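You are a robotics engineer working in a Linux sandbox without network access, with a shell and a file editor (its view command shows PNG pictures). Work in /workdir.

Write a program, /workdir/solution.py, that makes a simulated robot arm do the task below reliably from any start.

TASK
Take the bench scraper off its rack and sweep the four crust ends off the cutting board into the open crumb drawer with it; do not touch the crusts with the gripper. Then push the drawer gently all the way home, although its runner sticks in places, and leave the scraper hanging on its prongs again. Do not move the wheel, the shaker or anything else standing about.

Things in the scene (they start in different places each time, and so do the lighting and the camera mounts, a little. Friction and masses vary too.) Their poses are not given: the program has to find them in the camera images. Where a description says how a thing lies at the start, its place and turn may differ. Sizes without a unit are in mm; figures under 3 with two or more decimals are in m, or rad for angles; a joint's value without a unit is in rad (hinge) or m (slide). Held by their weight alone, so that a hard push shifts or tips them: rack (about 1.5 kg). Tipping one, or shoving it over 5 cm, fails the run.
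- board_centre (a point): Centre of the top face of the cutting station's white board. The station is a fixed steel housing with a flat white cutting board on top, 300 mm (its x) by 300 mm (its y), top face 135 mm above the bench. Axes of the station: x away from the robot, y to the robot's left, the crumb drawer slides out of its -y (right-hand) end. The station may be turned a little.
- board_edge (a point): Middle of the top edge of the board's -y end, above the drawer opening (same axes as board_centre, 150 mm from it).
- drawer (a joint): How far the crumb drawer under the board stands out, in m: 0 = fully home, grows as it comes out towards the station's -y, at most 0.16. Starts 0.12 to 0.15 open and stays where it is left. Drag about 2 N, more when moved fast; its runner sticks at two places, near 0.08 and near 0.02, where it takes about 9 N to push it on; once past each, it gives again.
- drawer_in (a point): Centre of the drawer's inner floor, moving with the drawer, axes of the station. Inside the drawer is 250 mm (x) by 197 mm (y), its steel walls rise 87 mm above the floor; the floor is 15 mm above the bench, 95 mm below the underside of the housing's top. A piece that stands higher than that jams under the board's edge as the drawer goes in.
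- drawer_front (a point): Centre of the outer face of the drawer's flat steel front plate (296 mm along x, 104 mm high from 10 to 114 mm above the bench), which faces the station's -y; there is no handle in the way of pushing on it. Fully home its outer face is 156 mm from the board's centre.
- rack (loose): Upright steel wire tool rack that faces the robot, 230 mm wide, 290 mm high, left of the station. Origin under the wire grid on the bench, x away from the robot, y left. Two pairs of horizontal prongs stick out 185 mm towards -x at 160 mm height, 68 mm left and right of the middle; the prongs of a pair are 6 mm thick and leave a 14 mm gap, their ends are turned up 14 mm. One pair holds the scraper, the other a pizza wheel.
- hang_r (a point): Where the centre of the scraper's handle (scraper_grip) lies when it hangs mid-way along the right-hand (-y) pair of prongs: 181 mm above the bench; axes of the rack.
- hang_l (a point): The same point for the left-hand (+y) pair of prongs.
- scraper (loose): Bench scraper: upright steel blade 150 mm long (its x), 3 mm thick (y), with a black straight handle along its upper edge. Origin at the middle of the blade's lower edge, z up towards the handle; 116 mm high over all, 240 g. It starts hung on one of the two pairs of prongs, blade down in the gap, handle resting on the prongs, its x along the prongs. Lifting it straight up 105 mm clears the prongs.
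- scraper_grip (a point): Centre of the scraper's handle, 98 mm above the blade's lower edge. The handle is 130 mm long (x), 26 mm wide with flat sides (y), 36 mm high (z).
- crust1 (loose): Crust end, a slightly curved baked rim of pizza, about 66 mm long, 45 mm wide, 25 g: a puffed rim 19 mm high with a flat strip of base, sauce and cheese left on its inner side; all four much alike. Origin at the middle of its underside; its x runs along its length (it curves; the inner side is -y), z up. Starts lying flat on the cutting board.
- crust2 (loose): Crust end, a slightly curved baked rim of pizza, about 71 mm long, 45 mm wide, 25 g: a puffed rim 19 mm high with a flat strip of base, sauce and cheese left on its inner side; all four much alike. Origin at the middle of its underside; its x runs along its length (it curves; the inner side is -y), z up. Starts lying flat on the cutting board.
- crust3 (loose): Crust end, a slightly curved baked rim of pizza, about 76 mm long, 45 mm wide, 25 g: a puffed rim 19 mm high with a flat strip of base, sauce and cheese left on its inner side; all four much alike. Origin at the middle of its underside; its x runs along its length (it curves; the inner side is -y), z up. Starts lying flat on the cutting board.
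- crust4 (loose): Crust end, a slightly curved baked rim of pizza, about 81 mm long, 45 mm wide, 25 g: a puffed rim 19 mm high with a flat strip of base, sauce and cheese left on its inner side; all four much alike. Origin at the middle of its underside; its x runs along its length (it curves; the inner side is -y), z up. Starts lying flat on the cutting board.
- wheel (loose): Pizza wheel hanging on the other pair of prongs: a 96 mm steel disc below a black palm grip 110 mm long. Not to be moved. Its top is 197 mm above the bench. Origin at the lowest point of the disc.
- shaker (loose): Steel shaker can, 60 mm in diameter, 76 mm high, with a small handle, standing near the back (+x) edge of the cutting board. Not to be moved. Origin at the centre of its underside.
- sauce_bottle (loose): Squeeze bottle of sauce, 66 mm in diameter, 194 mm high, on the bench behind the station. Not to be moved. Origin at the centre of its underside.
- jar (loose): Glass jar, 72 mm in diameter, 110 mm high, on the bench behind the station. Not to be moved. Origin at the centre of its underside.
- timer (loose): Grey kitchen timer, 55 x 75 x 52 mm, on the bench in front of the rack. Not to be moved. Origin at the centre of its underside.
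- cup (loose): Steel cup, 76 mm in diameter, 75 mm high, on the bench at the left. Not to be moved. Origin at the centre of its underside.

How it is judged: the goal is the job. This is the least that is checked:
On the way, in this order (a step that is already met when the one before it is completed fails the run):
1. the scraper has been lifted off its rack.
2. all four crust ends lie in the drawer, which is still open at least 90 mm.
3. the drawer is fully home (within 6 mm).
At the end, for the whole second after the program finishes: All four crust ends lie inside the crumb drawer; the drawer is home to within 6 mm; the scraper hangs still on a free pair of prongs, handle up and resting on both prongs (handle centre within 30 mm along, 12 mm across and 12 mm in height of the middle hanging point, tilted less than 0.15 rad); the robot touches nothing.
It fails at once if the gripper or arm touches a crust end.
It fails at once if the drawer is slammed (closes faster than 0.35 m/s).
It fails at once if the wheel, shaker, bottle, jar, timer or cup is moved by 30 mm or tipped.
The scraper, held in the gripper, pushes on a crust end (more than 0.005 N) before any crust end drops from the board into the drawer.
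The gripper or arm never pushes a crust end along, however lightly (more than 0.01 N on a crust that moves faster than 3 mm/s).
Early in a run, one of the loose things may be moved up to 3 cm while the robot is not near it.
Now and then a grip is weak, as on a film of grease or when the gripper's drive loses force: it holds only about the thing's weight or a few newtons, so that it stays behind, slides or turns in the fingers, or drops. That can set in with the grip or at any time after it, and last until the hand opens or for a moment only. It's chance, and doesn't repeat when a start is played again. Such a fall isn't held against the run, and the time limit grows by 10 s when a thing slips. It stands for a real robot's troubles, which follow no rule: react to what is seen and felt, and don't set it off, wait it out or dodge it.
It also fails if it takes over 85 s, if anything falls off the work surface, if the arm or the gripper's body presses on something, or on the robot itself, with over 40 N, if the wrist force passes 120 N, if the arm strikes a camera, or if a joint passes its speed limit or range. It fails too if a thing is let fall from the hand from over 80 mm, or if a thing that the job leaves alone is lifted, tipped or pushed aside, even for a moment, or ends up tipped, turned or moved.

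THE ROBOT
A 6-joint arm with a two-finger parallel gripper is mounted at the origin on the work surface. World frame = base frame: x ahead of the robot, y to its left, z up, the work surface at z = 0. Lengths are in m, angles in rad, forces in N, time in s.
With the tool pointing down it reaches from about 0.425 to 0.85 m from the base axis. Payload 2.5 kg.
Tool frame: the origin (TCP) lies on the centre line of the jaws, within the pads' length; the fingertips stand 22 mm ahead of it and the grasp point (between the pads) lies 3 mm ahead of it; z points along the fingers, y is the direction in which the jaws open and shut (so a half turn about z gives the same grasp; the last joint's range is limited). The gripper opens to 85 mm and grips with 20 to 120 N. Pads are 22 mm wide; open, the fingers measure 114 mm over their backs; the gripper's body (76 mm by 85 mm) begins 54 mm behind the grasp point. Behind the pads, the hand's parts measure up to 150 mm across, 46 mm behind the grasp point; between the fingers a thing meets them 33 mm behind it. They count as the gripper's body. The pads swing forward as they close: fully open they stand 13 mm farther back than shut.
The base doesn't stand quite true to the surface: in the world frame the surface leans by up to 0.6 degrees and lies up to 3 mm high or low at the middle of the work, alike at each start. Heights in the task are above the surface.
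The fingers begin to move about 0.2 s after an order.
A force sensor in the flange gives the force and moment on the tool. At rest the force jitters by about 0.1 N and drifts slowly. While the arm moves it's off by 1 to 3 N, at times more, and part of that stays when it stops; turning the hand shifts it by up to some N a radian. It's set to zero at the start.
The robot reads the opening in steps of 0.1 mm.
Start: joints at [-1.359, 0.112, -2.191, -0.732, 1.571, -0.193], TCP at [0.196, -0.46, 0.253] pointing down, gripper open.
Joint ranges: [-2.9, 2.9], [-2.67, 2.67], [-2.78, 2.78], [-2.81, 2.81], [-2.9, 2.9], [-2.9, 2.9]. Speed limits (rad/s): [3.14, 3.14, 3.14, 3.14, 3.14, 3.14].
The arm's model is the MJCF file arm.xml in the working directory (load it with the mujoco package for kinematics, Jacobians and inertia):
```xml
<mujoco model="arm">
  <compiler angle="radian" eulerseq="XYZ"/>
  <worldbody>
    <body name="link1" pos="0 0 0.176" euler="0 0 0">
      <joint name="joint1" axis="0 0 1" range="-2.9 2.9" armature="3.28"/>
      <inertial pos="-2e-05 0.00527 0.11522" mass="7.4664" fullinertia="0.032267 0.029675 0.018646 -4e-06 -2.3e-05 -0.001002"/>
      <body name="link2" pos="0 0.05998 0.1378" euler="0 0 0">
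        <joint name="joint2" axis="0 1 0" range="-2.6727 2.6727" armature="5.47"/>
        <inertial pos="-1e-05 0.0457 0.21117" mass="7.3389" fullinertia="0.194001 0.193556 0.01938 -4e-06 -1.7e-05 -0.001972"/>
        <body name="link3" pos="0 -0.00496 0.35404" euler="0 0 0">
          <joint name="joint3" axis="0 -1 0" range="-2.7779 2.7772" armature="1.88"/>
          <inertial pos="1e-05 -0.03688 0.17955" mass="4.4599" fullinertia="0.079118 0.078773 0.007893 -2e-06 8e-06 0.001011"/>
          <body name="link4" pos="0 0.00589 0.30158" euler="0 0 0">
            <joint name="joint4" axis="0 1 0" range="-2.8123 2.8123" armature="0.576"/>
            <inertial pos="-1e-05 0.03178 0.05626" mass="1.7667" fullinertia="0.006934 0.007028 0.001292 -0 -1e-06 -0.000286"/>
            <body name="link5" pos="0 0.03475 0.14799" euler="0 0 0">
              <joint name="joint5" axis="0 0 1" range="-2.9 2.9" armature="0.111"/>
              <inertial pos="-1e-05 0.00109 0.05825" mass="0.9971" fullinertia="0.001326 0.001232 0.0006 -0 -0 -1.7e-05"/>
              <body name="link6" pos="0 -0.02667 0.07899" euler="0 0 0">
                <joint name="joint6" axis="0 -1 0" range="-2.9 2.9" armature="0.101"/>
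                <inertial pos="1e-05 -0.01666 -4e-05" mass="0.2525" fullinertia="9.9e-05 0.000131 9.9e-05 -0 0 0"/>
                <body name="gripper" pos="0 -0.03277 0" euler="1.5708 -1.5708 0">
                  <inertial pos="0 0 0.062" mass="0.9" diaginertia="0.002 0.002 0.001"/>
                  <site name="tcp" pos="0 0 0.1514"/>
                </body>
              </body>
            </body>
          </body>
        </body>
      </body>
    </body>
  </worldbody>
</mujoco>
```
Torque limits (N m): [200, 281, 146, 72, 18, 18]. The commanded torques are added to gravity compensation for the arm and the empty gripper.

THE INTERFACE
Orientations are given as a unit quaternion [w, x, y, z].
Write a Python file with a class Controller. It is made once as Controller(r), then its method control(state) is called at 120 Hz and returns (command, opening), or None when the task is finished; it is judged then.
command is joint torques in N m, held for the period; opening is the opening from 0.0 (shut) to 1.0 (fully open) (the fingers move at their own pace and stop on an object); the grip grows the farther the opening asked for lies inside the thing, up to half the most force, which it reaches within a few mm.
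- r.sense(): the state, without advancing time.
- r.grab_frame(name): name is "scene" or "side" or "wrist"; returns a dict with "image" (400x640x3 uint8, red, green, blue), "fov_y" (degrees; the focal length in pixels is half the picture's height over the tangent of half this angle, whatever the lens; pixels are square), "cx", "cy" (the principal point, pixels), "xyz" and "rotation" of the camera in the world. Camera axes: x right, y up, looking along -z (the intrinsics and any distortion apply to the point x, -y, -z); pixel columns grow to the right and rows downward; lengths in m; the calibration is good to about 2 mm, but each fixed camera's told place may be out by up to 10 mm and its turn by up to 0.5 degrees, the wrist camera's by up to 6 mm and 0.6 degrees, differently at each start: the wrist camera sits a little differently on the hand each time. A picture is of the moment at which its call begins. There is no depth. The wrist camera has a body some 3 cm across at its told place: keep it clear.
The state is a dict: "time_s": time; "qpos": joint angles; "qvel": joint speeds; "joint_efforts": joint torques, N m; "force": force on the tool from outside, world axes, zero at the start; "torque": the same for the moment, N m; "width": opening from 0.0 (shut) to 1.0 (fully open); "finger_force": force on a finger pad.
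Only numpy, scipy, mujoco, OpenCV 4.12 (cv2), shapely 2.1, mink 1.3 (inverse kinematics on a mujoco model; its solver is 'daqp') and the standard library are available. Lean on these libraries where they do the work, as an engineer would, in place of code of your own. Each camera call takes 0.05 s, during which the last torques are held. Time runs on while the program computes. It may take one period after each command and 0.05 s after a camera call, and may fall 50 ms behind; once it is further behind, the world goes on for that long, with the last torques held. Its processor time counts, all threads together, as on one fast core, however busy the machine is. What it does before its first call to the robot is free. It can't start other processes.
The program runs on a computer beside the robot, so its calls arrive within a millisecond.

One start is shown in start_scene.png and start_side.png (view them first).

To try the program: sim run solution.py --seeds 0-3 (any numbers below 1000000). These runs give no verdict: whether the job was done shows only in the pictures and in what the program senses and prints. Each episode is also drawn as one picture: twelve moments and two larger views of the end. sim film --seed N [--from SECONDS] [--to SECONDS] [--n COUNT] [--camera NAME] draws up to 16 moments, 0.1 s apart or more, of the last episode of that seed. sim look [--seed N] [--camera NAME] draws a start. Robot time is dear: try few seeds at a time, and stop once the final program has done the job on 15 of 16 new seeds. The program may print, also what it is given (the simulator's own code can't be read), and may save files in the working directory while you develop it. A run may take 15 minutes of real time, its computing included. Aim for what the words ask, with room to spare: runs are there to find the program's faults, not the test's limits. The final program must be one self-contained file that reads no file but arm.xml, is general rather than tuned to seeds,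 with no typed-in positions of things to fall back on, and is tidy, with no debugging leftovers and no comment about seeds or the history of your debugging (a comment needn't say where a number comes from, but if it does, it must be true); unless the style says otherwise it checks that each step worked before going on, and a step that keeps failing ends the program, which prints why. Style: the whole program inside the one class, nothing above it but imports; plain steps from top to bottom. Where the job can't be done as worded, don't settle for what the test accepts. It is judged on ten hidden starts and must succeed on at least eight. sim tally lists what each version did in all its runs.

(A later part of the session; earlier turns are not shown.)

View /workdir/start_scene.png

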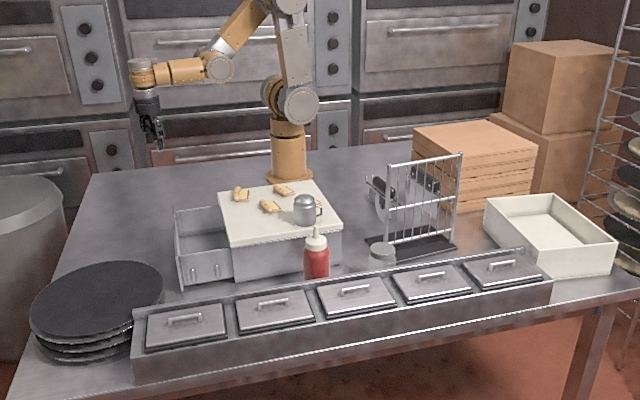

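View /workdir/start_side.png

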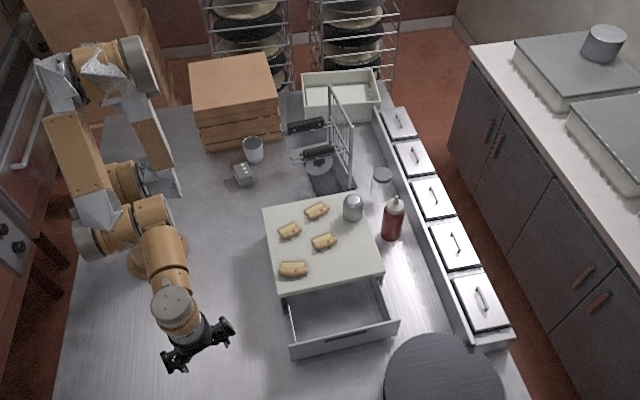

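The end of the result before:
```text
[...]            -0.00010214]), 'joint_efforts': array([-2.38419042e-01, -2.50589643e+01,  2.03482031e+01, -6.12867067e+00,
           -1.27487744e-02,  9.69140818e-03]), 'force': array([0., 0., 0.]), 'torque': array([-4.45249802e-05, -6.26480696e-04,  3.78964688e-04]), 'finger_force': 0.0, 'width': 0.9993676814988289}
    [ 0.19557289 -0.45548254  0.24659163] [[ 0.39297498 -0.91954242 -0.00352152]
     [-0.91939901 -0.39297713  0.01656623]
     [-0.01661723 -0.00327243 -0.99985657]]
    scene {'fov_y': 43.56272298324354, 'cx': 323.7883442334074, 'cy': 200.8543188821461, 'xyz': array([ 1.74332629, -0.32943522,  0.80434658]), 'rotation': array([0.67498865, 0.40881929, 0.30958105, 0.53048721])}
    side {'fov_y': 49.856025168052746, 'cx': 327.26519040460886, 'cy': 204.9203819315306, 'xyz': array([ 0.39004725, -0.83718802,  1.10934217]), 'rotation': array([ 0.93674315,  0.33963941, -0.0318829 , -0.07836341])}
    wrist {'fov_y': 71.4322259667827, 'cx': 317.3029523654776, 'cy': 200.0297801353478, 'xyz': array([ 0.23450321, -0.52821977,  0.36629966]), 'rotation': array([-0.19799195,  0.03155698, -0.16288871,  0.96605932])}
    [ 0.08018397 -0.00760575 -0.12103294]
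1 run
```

```bash
cd /workdir; cat > dev/base.py <<'E'
import numpy as np, pickle, mujoco, mink, cv2, time
from scipy.spatial.transform import Rotation as Rot
class Base:
    def __init__(s,r):
        s.r=r
        s.m=mujoco.MjModel.from_xml_path('arm.xml'); s.m.opt.gravity[:]=0; s.d=mujoco.MjData(s.m)
        s.cfg=mink.Configuration(s.m); s.task=mink.FrameTask('tcp','site',1.0,0.3)
        s.st=r.sense(); s.q=s.st['qpos'].copy(); s.v=np.zeros(6); s.I=np.zeros(6); s.open=1.0
        s.p,s.R=s.fk(s.q); s.log=[]; s.frames=[]
        s.gen=s.run()
    def fk(s,q):
        s.d.qpos[:]=q; mujoco.mj_kinematics(s.m,s.d); return s.d.site_xpos[0].copy(), s.d.site_xmat[0].reshape(3,3).copy()
    def ik(s,p,R):
        s.cfg.update(s.q); s.task.set_target(mink.SE3.from_rotation_and_translation(mink.SO3.from_matrix(R),p))
        for _ in range(2):
            s.cfg.integrate_inplace(mink.solve_ik(s.cfg,[s.task],1.0,'daqp',1e-6),1.0)
        return s.cfg.q.copy()
    def tick(s,p,R):
        q=s.ik(p,R); v=(q-s.q)*120; a=(v-s.v)*120; s.q,s.v,s.p,s.R=q,v,p,R
        st=s.st; s.d.qpos[:]=st['qpos']; s.d.qvel[:]=st['qvel']; mujoco.mj_forward(s.m,s.d)
        M=np.zeros((6,6)); 
        e=q-v/120-st['qpos']; w=np.array([28,28,28,32,36,36.])
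        acc=a+w*w*e+2*0.8*w*(v-st['qvel'])
        s.I+=w*w*e*5/120
        t=np.zeros(6); mujoco.mj_mulM(s.m,s.d,t,acc+s.I); t+=s.d.qfrc_bias
        s.log.append(np.r_[st['time_s'],q,v,a,st['qpos'],st['qvel'],t,st['force'],st['torque'],st['width'],st['finger_force'],p,s.d.site_xpos[0]])
        yield t
    def move(s,p,R,T):
        p0,R0=s.p,s.R; rv=Rot.from_matrix(R@R0.T).as_rotvec(); n=int(T*120)
        for i in range(1,n+1):
            u=i/n; u=u**3*(10-15*u+6*u*u)
            yield from s.tick(p0+u*(np.array(p)-p0),Rot.from_rotvec(rv*u).as_matrix()@R0)
    def wait(s,T):
        for i in range(int(T*120)): yield from s.tick(s.p,s.R)
    def hand(s,yaw,tilt=0):
        return (Rot.from_euler('ZY',[yaw,-tilt]).as_matrix())@np.diag([1,-1,-1.])
    def snap(s,n,tag=''):
        st=s.r.sense(); f=s.r.grab_frame(n); f['name']=n; f['tag']=tag; f['tcp']=s.fk(st['qpos']); f['t']=st['time_s']; f['w']=st['width']; s.frames.append(f); return f
    def control(s,st):
        s.st=st
        try: return next(s.gen),s.open
        except StopIteration:
            k=int(abs(s.frames[0]['cx'])*1e4)
            pickle.dump((np.array(s.log),s.frames),open(f'dev/{s.TAG}_{k}.pkl','wb')); print('saved',k)
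            return None
E
cat > dev/p1.body <<'E'
class Controller(Base):
    TAG='p1'
    def run(s):
        yield from s.wait(0.1)
        for n in ['side','scene','wrist']:
            s.snap(n); yield from s.wait(0.1)
        yield from s.move([0.5,-0.2,0.40],s.hand(-0.5,0.2),1.6)
        yield from s.wait(0.3); s.snap('wrist')
        yield from s.move([0.55,0.0,0.38],s.hand(0,0.26),1.2)
        yield from s.wait(0.3); s.snap('wrist');yield from s.wait(0.1); s.snap('side')
        yield from s.move([0.5,0.33,0.36],s.hand(0,0.5),1.4)
        yield from s.wait(0.3); s.snap('wrist');yield from s.wait(0.1); s.snap('side')
        yield from s.move([0.58,0.33,0.36],s.hand(0,0.26),1.0)
        yield from s.wait(0.3); s.snap('wrist')
        s.open=0.3
        yield from s.wait(1.0); s.snap('wrist')
E
cat dev/base.py dev/p1.body > dev/p1.py; sim run dev/p1.py --seeds 0-2
```

```text
seed 0: ran (9.8 s)
  peaks (forces smoothed over 0.04 s; joint_speed as a share of its limit): {'wrist_N': 1.65, 'joint_speed': 0.31}
  printed:
    saved 3272651
seed 1: ran (9.8 s)
  peaks (forces smoothed over 0.04 s; joint_speed as a share of its limit): {'wrist_N': 1.65, 'joint_speed': 0.31}
  printed:
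    saved 3272651
seed 2: ran (9.8 s)
  peaks (forces smoothed over 0.04 s; joint_speed as a share of its limit): {'wrist_N': 1.74, 'joint_speed': 0.31}
  printed:
    saved 3272651
seed 0 drawn, picture: /workdir/pics/film_4_0.png
seed 1 drawn, picture: /workdir/pics/film_4_1.png
seed 2 drawn, picture: /workdir/pics/film_4_2.png
3 run
```

```bash
cd /workdir; sed -i "s/k=int(abs(s.frames\[0\]\['cx'\])\*1e4)/k=int(time.time()*10)%1000000/" dev/base.py; cat > dev/v.py <<'E'
import pickle,sys,numpy as np,cv2
np.set_printoptions(precision=4,suppress=True,linewidth=200)
L,F=pickle.load(open(sys.argv[1],'rb'))
ims=[f['image'][...,::-1] for f in F]
for f in F: 
    p,R=f['tcp']; print(f['name'],f['t'],f['xyz'],f['rotation'],f['fov_y'],f['cx'],f['cy'],R.T@(f['xyz']-p))
while len(ims)%3: ims.append(ims[0]*0)
cv2.imwrite('dev/o.png',np.vstack([np.hstack(ims[i:i+3]) for i in range(0,len(ims),3)]))
for l in L[::15]: print(round(l[0],2),(l[1:7]-l[7:13]/120-l[19:25])*1000,l[31:37].round(1),l[37:40].round(1),l[43:45],((l[45:48]-l[48:51])*1000).round(1))
E
python dev/v.py dev/p1_3272651.pkl
```

View /workdir/dev/o.png

```text
side 0.1 [ 0.3896 -0.8234  1.1243] [ 0.9371  0.3346 -0.0263 -0.0957] 49.856025168052746 327.26519040460886 204.9203819315306 [ 0.3999 -0.0367 -0.8844]
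scene 0.25 [ 1.7481 -0.3494  0.762 ] [0.6753 0.4187 0.3097 0.5223] 43.56272298324354 323.7883442334074 200.8543188821461 [ 0.504  -1.471  -0.5191]
wrist 0.4 [ 0.2345 -0.5282  0.3663] [-0.198   0.0316 -0.1629  0.9661] 71.4322259667827 317.3029523654776 200.0297801353478 [ 0.0802 -0.0076 -0.121 ]
wrist 2.45 [ 0.5517 -0.2193  0.5347] [-0.5095  0.0296 -0.0502  0.8585] 71.4322259667827 317.3029523654776 200.0297801353478 [ 0.0802 -0.0076 -0.121 ]
wrist 4.0 [0.5964 0.0078 0.5176] [ 0.707  -0.0199  0.0201 -0.7067] 71.4322259667827 317.3029523654776 200.0297801353478 [ 0.0802 -0.0076 -0.1211]
side 4.15 [ 0.3896 -0.8234  1.1243] [ 0.9371  0.3346 -0.0263 -0.0957] 49.856025168052746 327.26519040460886 204.9203819315306 [ 0.0361  0.8236 -0.7606]
wrist 5.9 [0.5122 0.3379 0.5047] [ 0.7041  0.0649 -0.0647 -0.7041] 71.4322259667827 317.3029523654776 200.0297801353478 [ 0.0802 -0.0076 -0.121 ]
side 6.05 [ 0.3896 -0.8234  1.1243] [ 0.9371  0.3346 -0.0263 -0.0957] 49.856025168052746 327.26519040460886 204.9203819315306 [ 0.2698  1.1537 -0.7235]
wrist 7.4 [0.6265 0.3376 0.4976] [-0.7068  0.02   -0.0203  0.7069] 71.4322259667827 317.3029523654776 200.0297801353478 [ 0.0802 -0.0076 -0.121 ]
wrist 8.45 [0.6265 0.3375 0.4973] [-0.7068  0.0203 -0.0204  0.7069] 71.4322259667827 317.3029523654776 200.0297801353478 [ 0.0802 -0.0076 -0.1211]
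0.0 [0. 0. 0. 0. 0. 0.] [ 0.1 -0.3  0.4 -0.  -0.  -0. ] [0. 0. 0.] [0.9994 0.    ] [0. 0. 0.]
0.18 [-0.0062 -0.0408  0.028  -0.0307  0.01    0.0131] [ 0.2 -1.2  0.  -0.1  0.  -0. ] [ 0.1 -0.1 -0.2] [0.9994 0.    ] [ 0. -0.  0.]
0.35 [ 0.0094 -0.0069  0.0107  0.0006  0.0209 -0.0078] [-0.4 -0.1  0.2 -0.  -0.   0. ] [-0.1  0.3  0.4] [0.9994 0.    ] [ 0. -0.  0.]
0.52 [ 0.0244  0.0039  0.0099 -0.0418  0.0092  0.0232] [ 0.3 -0.1  0.2 -0.1 -0.   0. ] [0.3 0.  0. ] [0.9994 0.    ] [ 0. -0.  0.]
0.65 [ 0.7753 -0.9569 -0.5472  0.2088  0.4279  0.0025] [  8.4 -14.6  -3.2   0.7   0.2   0. ] [-0.5 -0.2 -0.6] [0.9994 0.    ] [0.6 0.5 0.3]
0.78 [ 0.1205 -0.3723 -0.6805  1.835   1.3459  0.3502] [  8.9 -16.2  -3.3   2.    0.4   0.1] [-0.8 -0.4 -1.3] [0.9994 0.    ] [ 0.9  1.3 -0.2]
0.9 [-0.0082 -0.042  -0.2844  0.9187  0.6382  1.9073] [ 10.9 -14.3  -2.8   2.1   0.5   0.4] [-0.8 -0.4 -0.2] [0.9994 0.    ] [1.5 1.5 0.4]
1.02 [ 0.0378 -0.1305 -0.1168  0.4324  0.2304  1.1857] [ 12.  -12.1  -1.    2.    0.4   0.4] [-1.2 -0.4 -0.4] [0.9994 0.    ] [2.1 1.9 1. ]
1.15 [ 0.1774 -0.2183 -0.0916  0.4173  0.076   0.5388] [10.2 -4.5  1.9  1.8  0.4  0.4] [-1.1 -0.2 -1.4] [0.9994 0.    ] [2.7 2.4 1.3]
1.27 [ 0.3213 -0.3459  1.9328  0.6437 -0.0088  0.28  ] [7.2 2.4 6.4 1.5 0.3 0.4] [0.7 2.1 0.7] [0.9994 0.    ] [3.3 2.1 2.4]
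1.4 [ 0.4276 -0.2431  0.8727  0.3625 -0.0878  0.2106] [3.  4.8 5.4 1.4 0.3 0.4] [1.6 2.2 0.2] [0.9994 0.    ] [3.2 2.4 2. ]
1.52 [ 0.5609  1.1253  0.6722 -0.0981 -2.6239  0.1039] [-0.2 16.3  4.   1.6 -0.5  0.3] [1.4 2.8 1.2] [0.9994 0.    ] [2.6 1.9 1.2]
1.65 [ 0.5348  1.1643  0.8001 -0.4563 -2.3144  0.0924] [-1.8  7.4  2.5  1.5 -0.4  0.3] [0.9 4.7 0.5] [0.9994 0.    ] [2.3 1.4 1. ]
1.78 [ 0.0799  0.8033  0.3041 -0.1302 -1.0177 -0.0603] [-3.6  5.2 -0.2  1.8 -0.4  0.3] [1.1 4.4 1.4] [0.9994 0.    ] [1.5 1.  0.5]
1.9 [-0.0753  0.4711  0.1855 -0.1675 -0.3095 -0.0882] [-2.7  3.  -0.6  1.8 -0.4  0.3] [2.3 4.2 1.8] [0.9994 0.    ] [0.8 0.5 0.3]
2.02 [-0.2318  0.155   0.046  -0.1867 -0.0553 -0.0946] [-1.3  2.1  0.4  1.6 -0.4  0.3] [1.5 4.  1. ] [0.9994 0.    ] [0.2 0.  0.1]
2.15 [-0.3164  0.0483 -0.2889 -0.0581 -0.0293 -0.0543] [ 2.7  5.7  2.2  1.6 -0.3  0.4] [0.8 3.5 0.8] [0.9994 0.    ] [-0.1 -0.1 -0.2]
2.28 [-0.4389 -0.1046 -0.3237 -0.1167  0.0447 -0.0424] [ 2.5  6.   1.9  1.7 -0.3  0.3] [1.1 3.6 0.9] [0.9994 0.    ] [-0.1 -0.2 -0.1]
2.4 [-0.4518 -0.1017 -0.2781 -0.1167  0.032  -0.081 ] [ 1.3  5.6  1.7  1.5 -0.4  0.3] [0.6 3.6 0.9] [0.9994 0.    ] [-0.1 -0.2 -0.1]
2.58 [ 0.0545 -0.2689 -0.7421 -0.5013  0.2948 -0.3905] [ 6.9  0.7 -2.5  0.6 -0.2  0.2] [0.7 3.4 0.8] [0.9994 0.    ] [-0.   0.3 -0.1]
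2.7 [-0.1639 -1.6441 -2.1727 -3.7967  1.9361 -4.0981] [ 9.8 -8.6 -4.3 -2.5  0.4 -0.5] [1.  2.6 1.4] [0.9994 0.    ] [0.3 1.2 0.6]
2.82 [-0.2836 -0.5528 -1.4053 -1.9213  2.267  -2.3528] [ 9.4 -3.6 -4.3 -2.   0.4 -0.4] [1.1 2.8 2.2] [0.9994 0.    ] [ 0.5  2.  -0.1]
2.95 [ 0.0637 -0.3194 -0.5348 -0.9931  1.0011 -1.0764] [ 7.4 -3.2 -2.9 -2.1  0.4 -0.4] [0.  3.1 1.5] [0.9994 0.    ] [ 0.7  2.5 -0.1]
3.08 [ 0.3125  1.511  -0.0535 -0.8793  0.4559 -0.6044] [ 5.1 12.5 -2.  -1.9  0.3 -0.4] [0.6 4.  1. ] [0.9994 0.    ] [ 0.9  2.8 -0.8]
3.2 [ 0.4565  0.7249  0.23   -0.717   0.2499 -0.2106] [ 1.   7.2 -0.9 -1.9  0.3 -0.4] [2.2 5.6 0.1] [0.9994 0.    ] [ 0.9  2.7 -0.3]
3.32 [ 0.3549  0.4829  0.0368 -0.2243  0.1281 -0.1128] [-1.6  5.3 -1.7 -1.3  0.2 -0.3] [0.7 6.6 0.9] [0.9994 0.    ] [ 0.6  2.1 -0.4]
3.45 [ 0.1968  0.4216  1.0487  0.3204  0.1131 -0.0276] [-2.6  2.6  2.1 -1.4  0.2 -0.3] [0.9 7.  1.9] [0.9994 0.    ] [0.6 1.2 0.1]
3.58 [0.0139 0.3014 1.7089 0.4621 0.0405 0.043 ] [-1.4  2.2  2.1 -1.4  0.3 -0.3] [1.1 6.4 1.2] [0.9994 0.    ] [0.5 0.3 0.6]
3.7 [-0.1298  0.087   0.7499  0.4023  0.0237  0.091 ] [ 3.   6.2  2.3 -1.5  0.3 -0.3] [0.6 5.7 1. ] [0.9994 0.    ] [ 0.2 -0.1  0.2]
3.82 [-0.4105 -0.1414  0.3172  0.4831  0.0199  0.1304] [ 2.6  5.1  2.4 -1.2  0.4 -0.3] [0.6 6.1 0.8] [0.9994 0.    ] [ 0.  -0.2  0.1]
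3.95 [-0.3974 -0.16    0.1672  0.4752  0.0271  0.1047] [ 1.3  4.   2.9 -1.2  0.3 -0.3] [0.7 6.  1.1] [0.9994 0.    ] [-0.  -0.2  0. ]
4.12 [-0.3898 -0.1882  0.1198  0.4693  0.0227  0.1366] [ 0.9  3.9  2.5 -0.9  0.3 -0.3] [0.3 6.  0.8] [0.9994 0.    ] [-0.  -0.2  0. ]
4.3 [ 0.4182 -0.5945 -1.2529 -0.6153 -0.0921  2.1311] [ 9.4 -4.5 -4.9 -2.5  0.3  0.5] [0.5 5.3 1.1] [0.9994 0.    ] [-0.4  0.5 -0.2]
4.42 [-0.0624 -1.4133 -1.517  -0.5655 -3.2136  3.2286] [11.2 -7.1 -5.2 -3.  -0.4  0.6] [1.1 3.9 2. ] [0.9994 0.    ] [-0.7  0.5  0. ]
4.55 [-0.0849 -0.5679 -1.0314 -0.2357 -2.1336  1.6094] [12.2 -2.1 -5.2 -2.8 -0.4  0.6] [2.2 5.1 2.6] [0.9994 0.    ] [-0.7  1.7 -0.3]
4.68 [ 0.1276  1.3099 -0.1766 -0.8248 -1.0224  0.9002] [11.9 15.7 -2.2 -3.  -0.4  0.6] [0.9 3.8 1.5] [0.9994 0.    ] [-0.3  2.8 -0.7]
4.8 [ 0.4158  0.6646 -0.0208 -0.9896 -0.593   0.7043] [ 8.4 14.3  0.2 -2.6 -0.5  0.6] [0.6 5.5 2. ] [0.9994 0.    ] [-0.4  3.7 -0.3]
4.92 [ 0.5747  0.2684 -0.1568 -0.5869 -0.4034  0.5739] [ 5.3 12.9  1.2 -1.8 -0.5  0.5] [-0.2  6.   1.1] [0.9994 0.    ] [-0.6  3.9 -0.3]
5.05 [ 0.4541  0.3781  2.096   0.0833 -0.3497  0.3868] [-0.4  6.9  5.8 -1.4 -0.5  0.3] [-1.5  6.1  1.5] [0.9994 0.    ] [0.  3.7 0.7]
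5.18 [ 0.3382  0.4803  1.24    0.4284 -0.1325  0.121 ] [-3.6  1.5  3.3 -1.2 -0.4  0.3] [-0.8  6.   2.2] [0.9994 0.    ] [-0.2  2.9  0.1]
5.3 [ 0.1423  0.3471  0.8839  0.4587  0.082  -0.1109] [-3.9 -1.6  1.3 -1.3 -0.3  0.2] [-1.   6.4  2.5] [0.9994 0.    ] [-0.1  1.8  0. ]
5.42 [-0.0502  0.198   0.4339  0.4415  0.239  -0.359 ] [-3.7 -2.1  1.  -1.5 -0.4  0.2] [-0.9  6.5  1.5] [0.9994 0.    ] [-0.   0.7 -0.1]
5.55 [-0.2978 -0.006   0.0987  0.331   0.3119 -0.3959] [-0.4  2.3  1.9 -1.6 -0.4  0.3] [-0.5  6.4  2.2] [0.9994 0.    ] [ 0.1 -0.  -0.1]
5.68 [-0.7011 -0.2763 -0.1371  0.3391  0.3396 -0.3519] [ 1.4  5.4  2.2 -1.4 -0.3  0.4] [-0.6  6.4  2.3] [0.9994 0.    ] [ 0.1 -0.3 -0. ]
5.8 [-0.6066 -0.2985 -0.2037  0.374   0.4039 -0.3571] [ 1.4  4.6  1.7 -1.3 -0.3  0.3] [-0.7  6.   2.5] [0.9994 0.    ] [ 0.1 -0.3 -0.1]
5.98 [-0.5239 -0.3296 -0.1847  0.3704  0.4106 -0.3578] [ 0.3  2.6  1.7 -1.2 -0.2  0.3] [-1.   6.   2.5] [0.9994 0.    ] [ 0.1 -0.2 -0. ]
6.15 [-0.6843 -0.3333  0.0852  0.8995  0.5692 -0.4388] [-4.5  4.4  5.   1.5 -0.1  0.2] [-1.1  5.9  2.1] [0.9994 0.    ] [ 0.2 -0.3 -0. ]
6.28 [-0.6228  0.1734  0.0935  2.9004  3.1497 -2.6947] [-5.4  7.9  6.8  3.8  0.5 -0.4] [-1.7  6.1  2.7] [0.9994 0.    ] [ 0.2  0.2 -1. ]
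6.4 [-0.2688 -0.1028  0.0192  1.6915  1.6352 -2.7342] [-5.3  9.4  7.7  3.8  0.4 -0.4] [-1.5  6.9  2.7] [0.9994 0.    ] [ 0.7  0.1 -0.5]
6.52 [-0.0983 -0.1435  0.4282  1.2266  0.8611 -1.2043] [-4.4 10.7  6.3  3.2  0.4 -0.4] [-0.5  5.9  2. ] [0.9994 0.    ] [ 1.1  0.1 -0.1]
6.65 [-0.0981  0.003   0.6055  1.0468  0.4848 -0.5899] [-1.9  6.8  3.5  2.   0.4 -0.4] [-0.2  6.   1.9] [0.9994 0.    ] [1.3 0.1 0. ]
6.78 [-0.0835  0.148   0.5626  0.7493  0.2051 -0.3136] [-0.6  3.3 -0.7  1.1  0.3 -0.4] [0.4 6.7 1.5] [0.9994 0.    ] [ 1.  0. -0.]
6.9 [-0.0633  0.2929  0.4257  0.1342  0.0163 -0.141 ] [ 0.2 -0.3 -2.7  0.4  0.3 -0.3] [1.  6.2 1.1] [0.9994 0.    ] [ 0.6  0.  -0. ]
7.02 [-0.0388  0.1918  0.0965 -0.4904 -0.0809 -0.0094] [-0.9  0.  -0.8  0.5  0.3 -0.4] [0.7 6.2 1.6] [0.9994 0.    ] [0.2 0.  0.1]
7.15 [-0.0797 -0.0217 -0.5822 -0.8148 -0.1889  0.031 ] [-3.6  5.2  2.2  1.4  0.3 -0.4] [0.4 6.3 1.5] [0.9994 0.    ] [-0.  -0.1 -0.1]
7.28 [ 0.1303 -0.2279 -0.7095 -0.8386 -0.1973  0.0104] [-2.5  4.7  1.4  1.3  0.3 -0.3] [0.4 5.9 1.1] [0.9994 0.    ] [-0.1  0.  -0. ]
7.4 [ 0.1854 -0.1626 -0.7594 -0.7975 -0.1481  0.0186] [-2.4  5.1  0.6  1.   0.3 -0.4] [0.6 6.1 1.4] [0.9994 0.    ] [-0.1  0.  -0.1]
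7.58 [ 0.1623 -0.1896 -0.7321 -0.819  -0.1465  0.0341] [-1.7  3.2  0.1  0.6  0.3 -0.3] [0.4 6.1 1.5] [0.9994 0.    ] [-0.1  0.  -0. ]
7.7 [ 0.1692 -0.1892 -0.7957 -0.8115 -0.1809  0.0089] [-1.1  3.9 -0.5  0.3  0.3 -0.3] [0.5 6.  1.5] [0.9343 0.    ] [-0.1  0.  -0.1]
7.82 [ 0.1874 -0.1903 -0.7476 -0.8132 -0.1577 -0.0145] [-0.6  3.2 -1.4  0.   0.3 -0.4] [0.5 6.5 1.7] [0.7341 0.    ] [-0.1  0.  -0.1]
7.95 [ 0.1647 -0.2263 -0.7488 -0.8274 -0.1528  0.0176] [-0.7  1.7 -2.4 -0.3  0.3 -0.3] [0.4 6.1 1.4] [0.5143 0.    ] [-0.1  0.  -0. ]
8.07 [ 0.181  -0.2092 -0.4618 -0.8672 -0.1727  0.0241] [ 0.3  1.5 -2.7 -0.7  0.3 -0.4] [0.4 6.3 1.6] [0.306 0.   ] [-0.1  0.1  0.1]
8.2 [ 0.1565 -0.1723 -0.2799 -0.8338 -0.1427  0.002 ] [ 1.   0.8 -2.6 -1.1  0.3 -0.4] [0.7 6.5 1.5] [0.2995 0.    ] [-0.   0.1  0.2]
8.32 [ 0.1614 -0.181  -0.2183 -0.8026 -0.1521  0.0045] [ 1.3 -0.1 -2.4 -1.5  0.2 -0.4] [0.5 6.5 1.8] [0.2995 0.    ] [0.  0.1 0.2]
```

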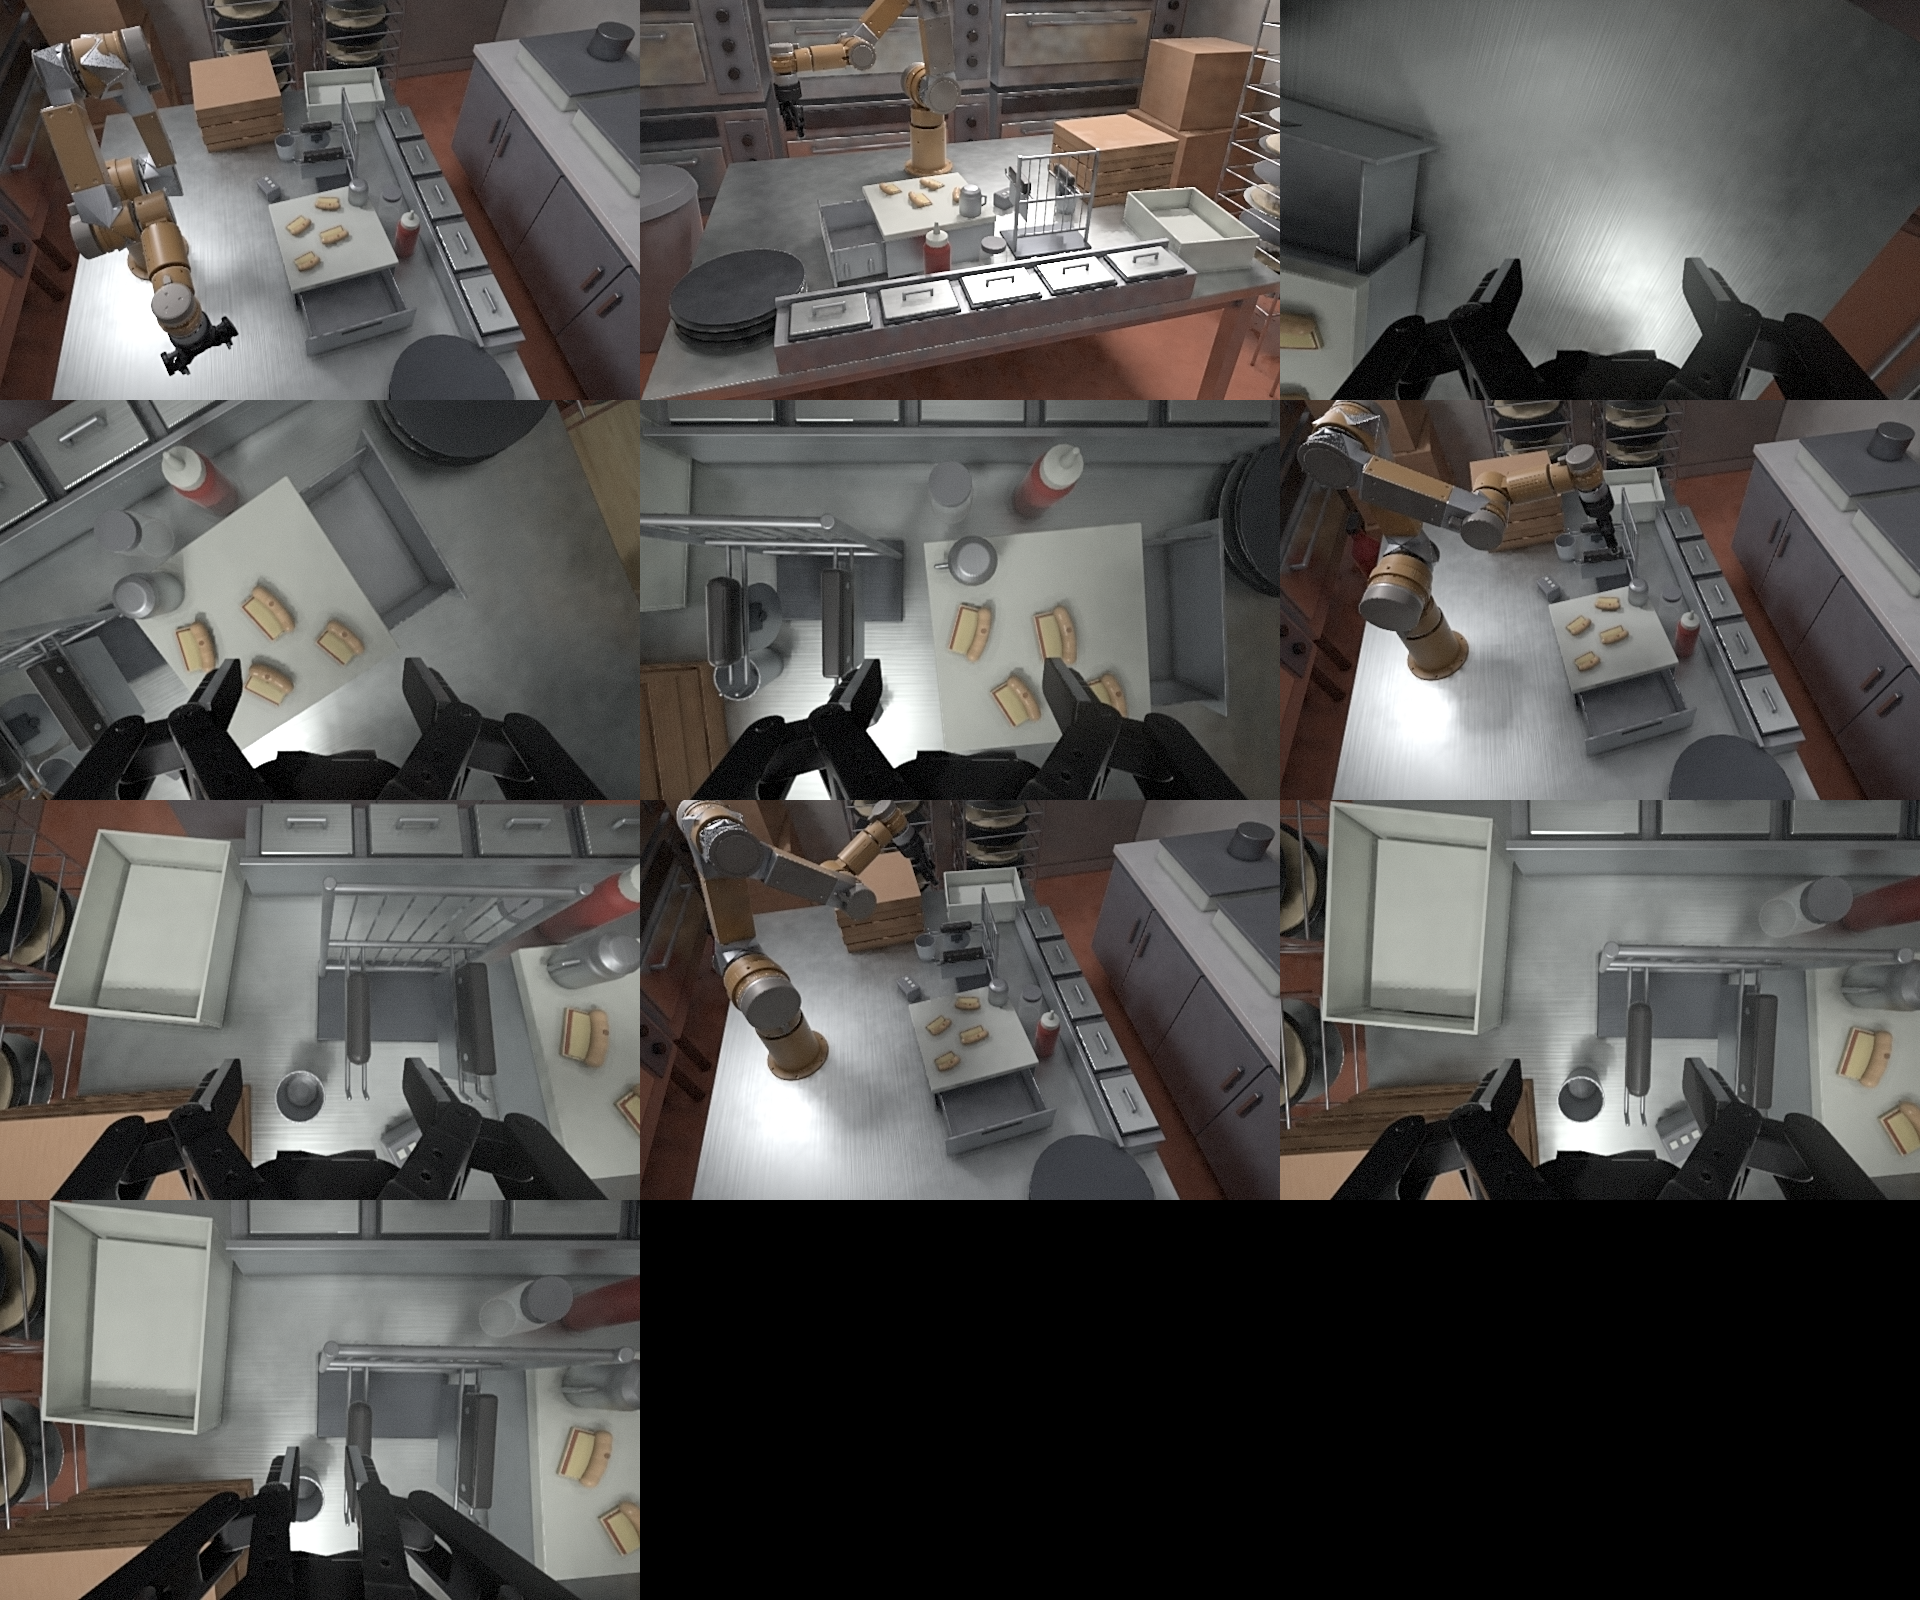

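```bash
cd /workdir; mkdir -p dev/side; for s in $(seq 0 23); do p=$(sim look --seed $s --camera side | awk '{print $2}'); cp $p dev/side/$s.png; done; python -c "
import cv2,numpy as np
for k in range(2):
  ims=[cv2.resize(cv2.imread(f'dev/side/{s}.png')[60:380,190:470],None,fx=1.7,fy=1.7,interpolation=cv2.INTER_CUBIC) for s in range(12*k,12*k+12)]
  cv2.imwrite(f'dev/o{k}.png',np.vstack([np.hstack(ims[i:i+4]) for i in range(0,12,4)]))"
```

View /workdir/dev/o0.png

View /workdir/dev/o1.png

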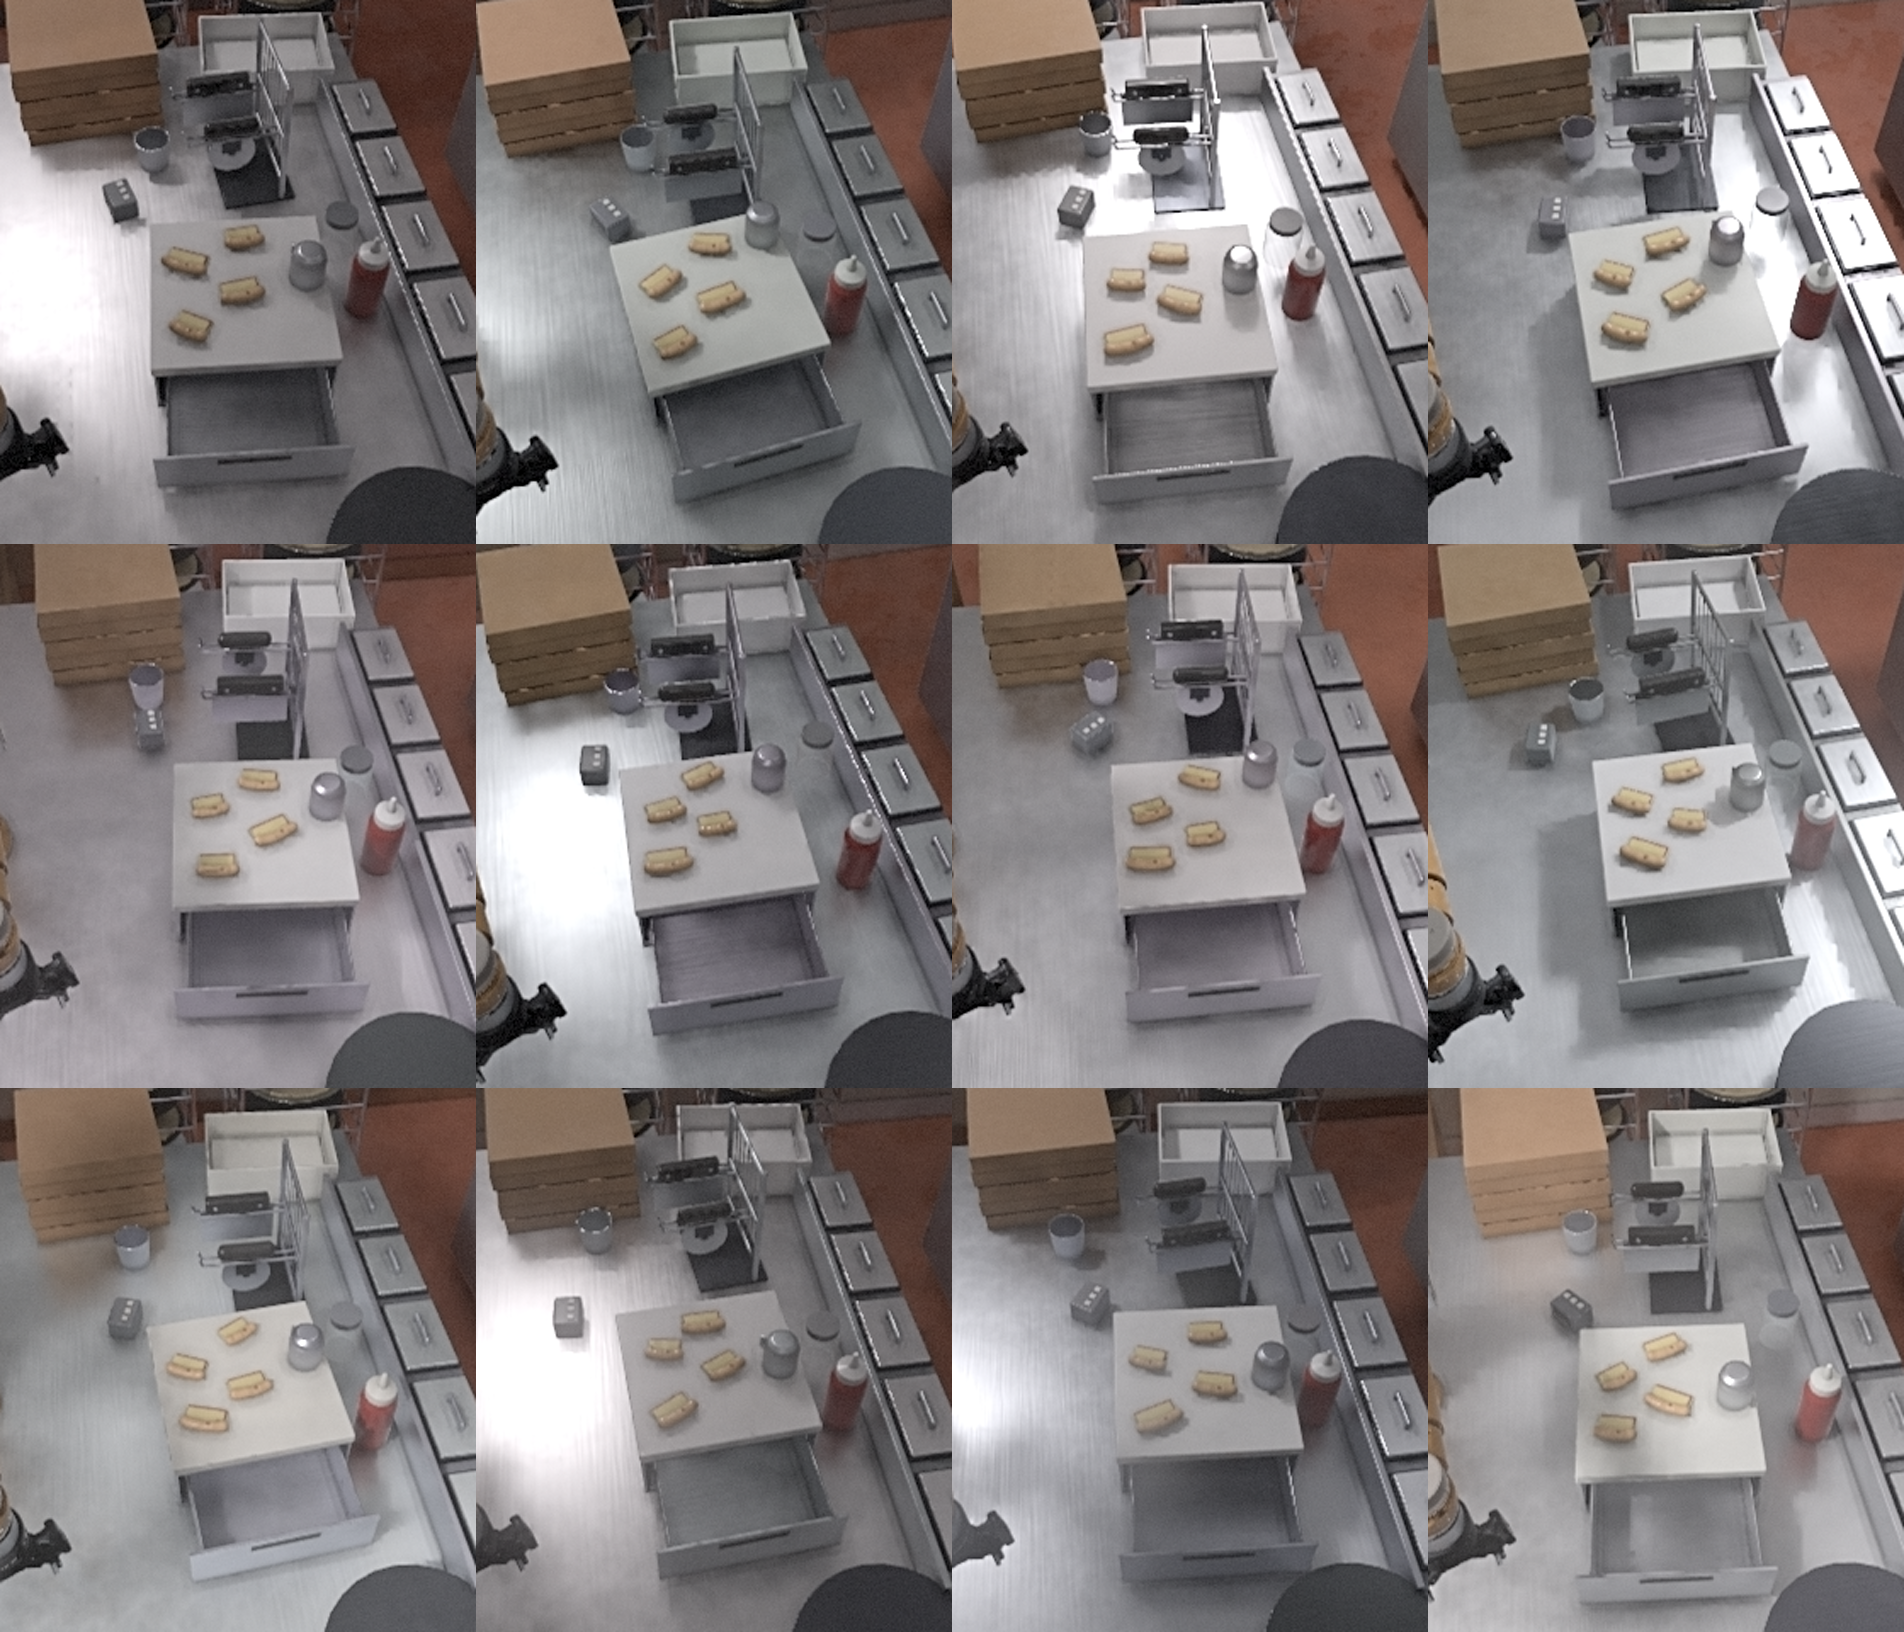

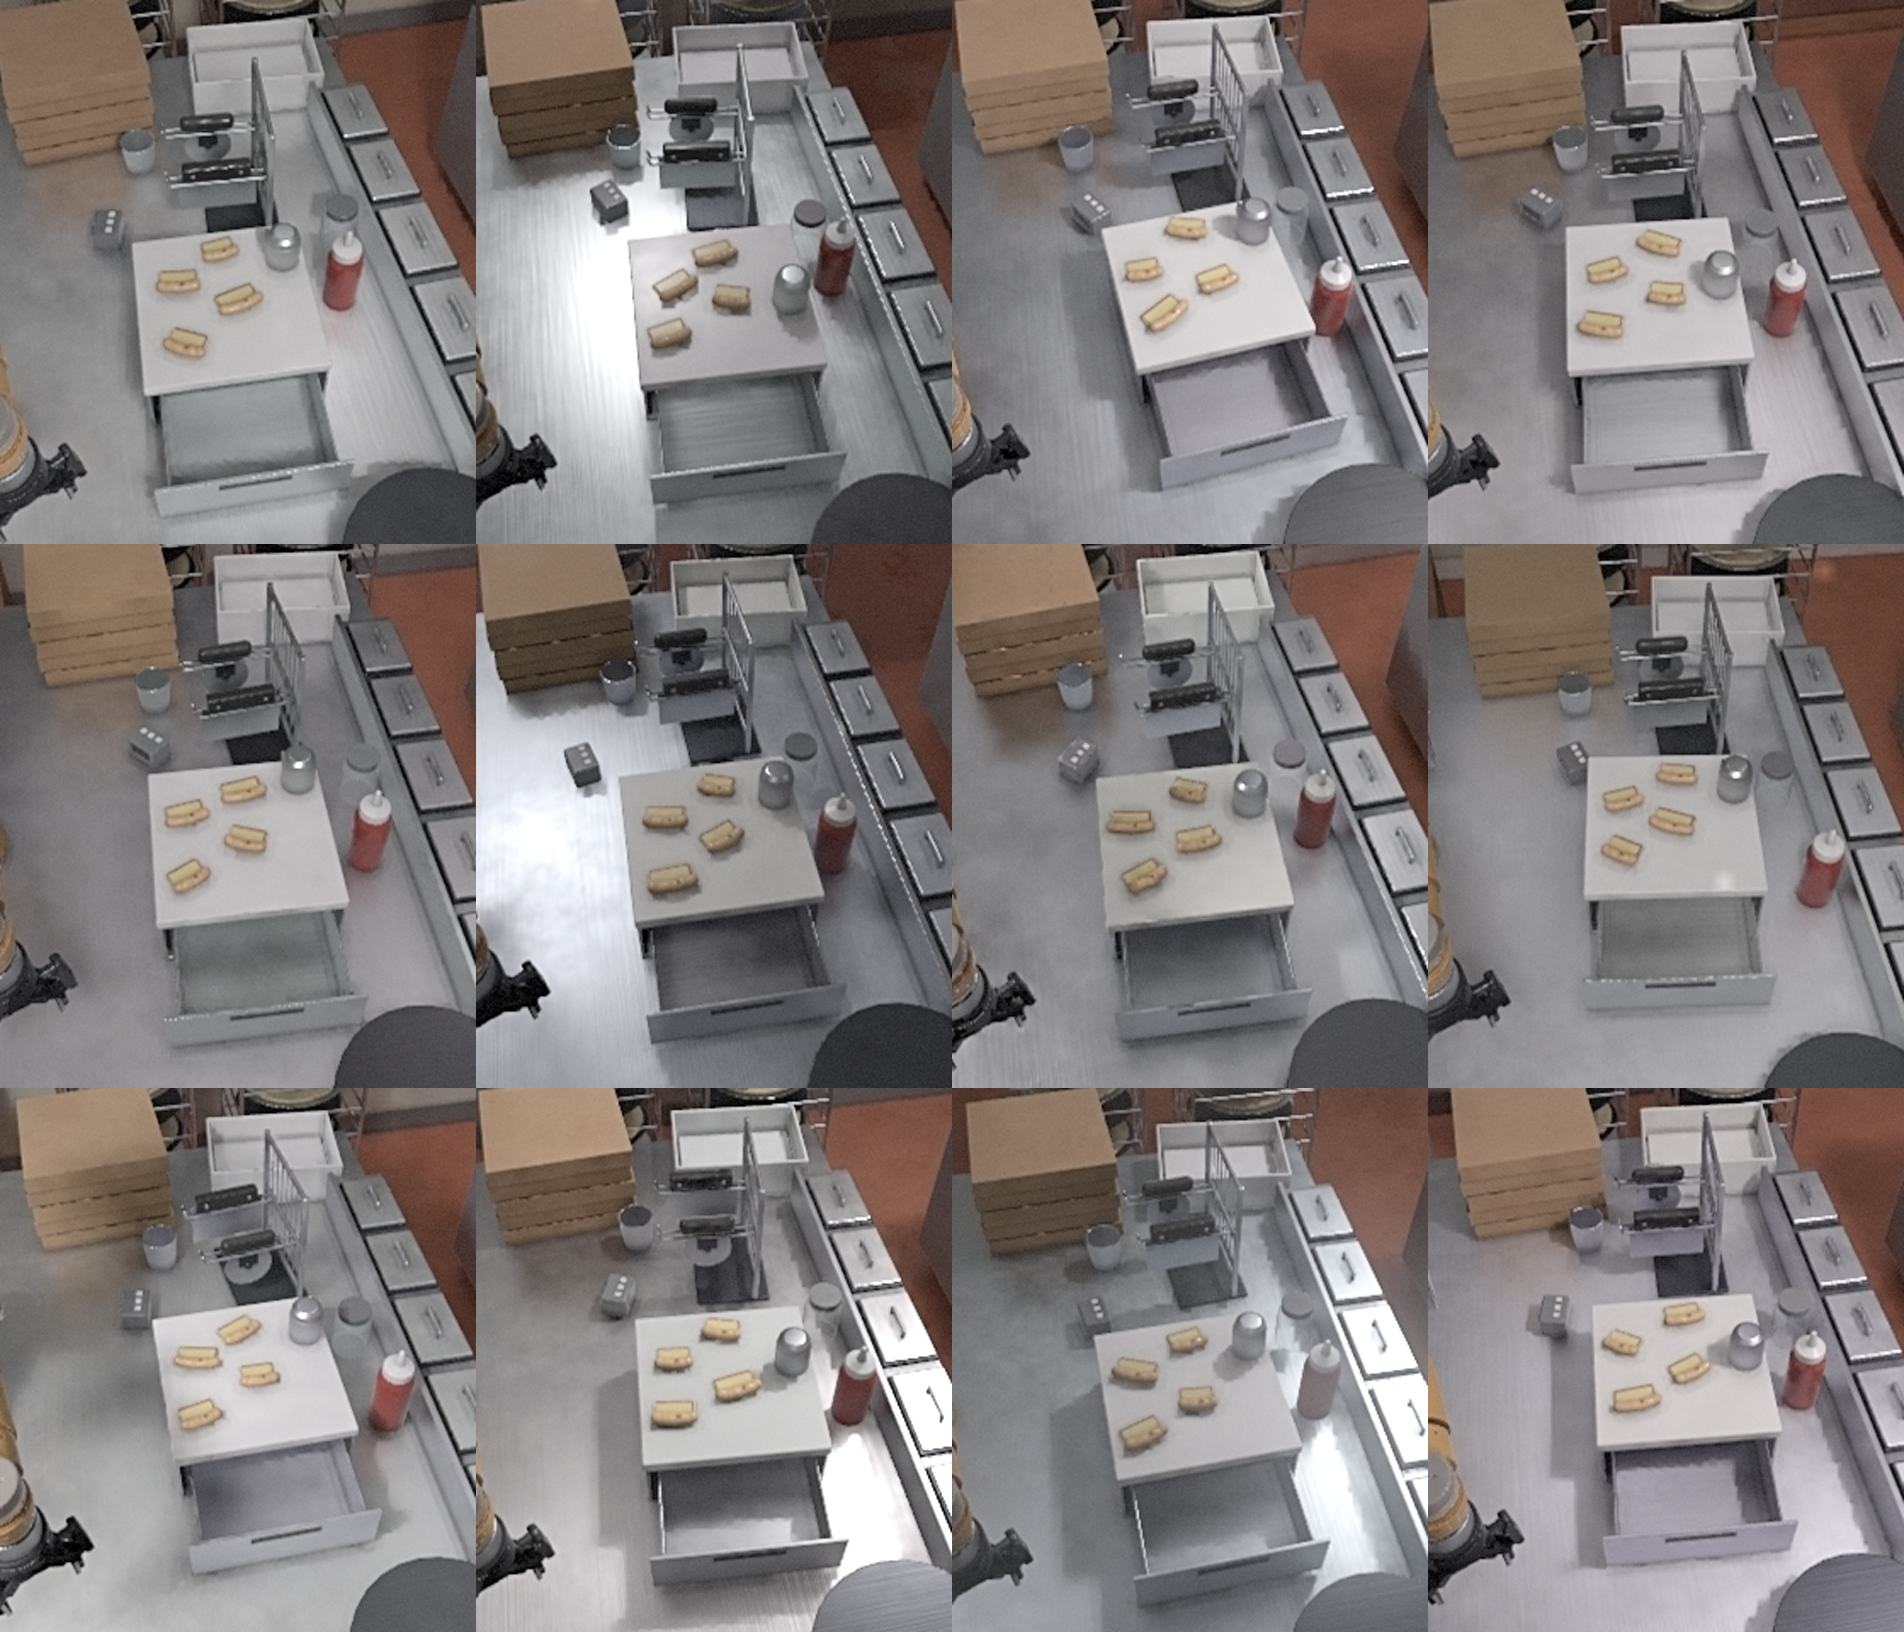

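```bash
cd /workdir; cat > dev/p2.body <<'E'
class Controller(Base):
    TAG='p2'
    def run(s):
        yield from s.wait(0.1)
        for n in ['side','scene','wrist']:
            s.snap(n); yield from s.wait(0.05)
        yield from s.move([0.53,-0.08,0.36],s.hand(-1.2,0.0),1.6)
        yield from s.wait(0.2); s.snap('wrist')
        yield from s.move([0.52,-0.03,0.36],s.hand(0,0.26),1.3)
        yield from s.wait(0.2); s.snap('wrist')
        yield from s.move([0.56,0.15,0.34],s.hand(0,0.26),1.0)
        yield from s.wait(0.2); s.snap('wrist')
        yield from s.move([0.58,0.29,0.30],s.hand(0,0.26),1.0)
        yield from s.wait(0.2); s.snap('wrist');yield from s.wait(0.05); s.snap('side')
E
cat dev/base.py dev/p2.body > dev/p2.py; sim run dev/p2.py --seeds 2,4,9,10,13,22 | grep -v drawn
```

```text
seed 2: ran (7.7 s)
  peaks (forces smoothed over 0.04 s; joint_speed as a share of its limit): {'wrist_N': 1.57, 'joint_speed': 0.52}
  printed:
    saved 143996
seed 4: ran (7.7 s)
  peaks (forces smoothed over 0.04 s; joint_speed as a share of its limit): {'wrist_N': 1.57, 'joint_speed': 0.52}
  printed:
    saved 143997
seed 9: ran (7.7 s)
  peaks (forces smoothed over 0.04 s; joint_speed as a share of its limit): {'wrist_N': 1.57, 'joint_speed': 0.52}
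  printed:
    saved 143996
seed 10: ran (7.7 s)
  peaks (forces smoothed over 0.04 s; joint_speed as a share of its limit): {'wrist_N': 1.59, 'joint_speed': 0.52}
  printed:
    saved 143996
seed 13: ran (7.7 s)
  peaks (forces smoothed over 0.04 s; joint_speed as a share of its limit): {'wrist_N': 1.57, 'joint_speed': 0.52}
  printed:
    saved 144084
seed 22: ran (7.7 s)
  peaks (forces smoothed over 0.04 s; joint_speed as a share of its limit): {'wrist_N': 1.59, 'joint_speed': 0.52}
  printed:
    saved 144086
6 run
```

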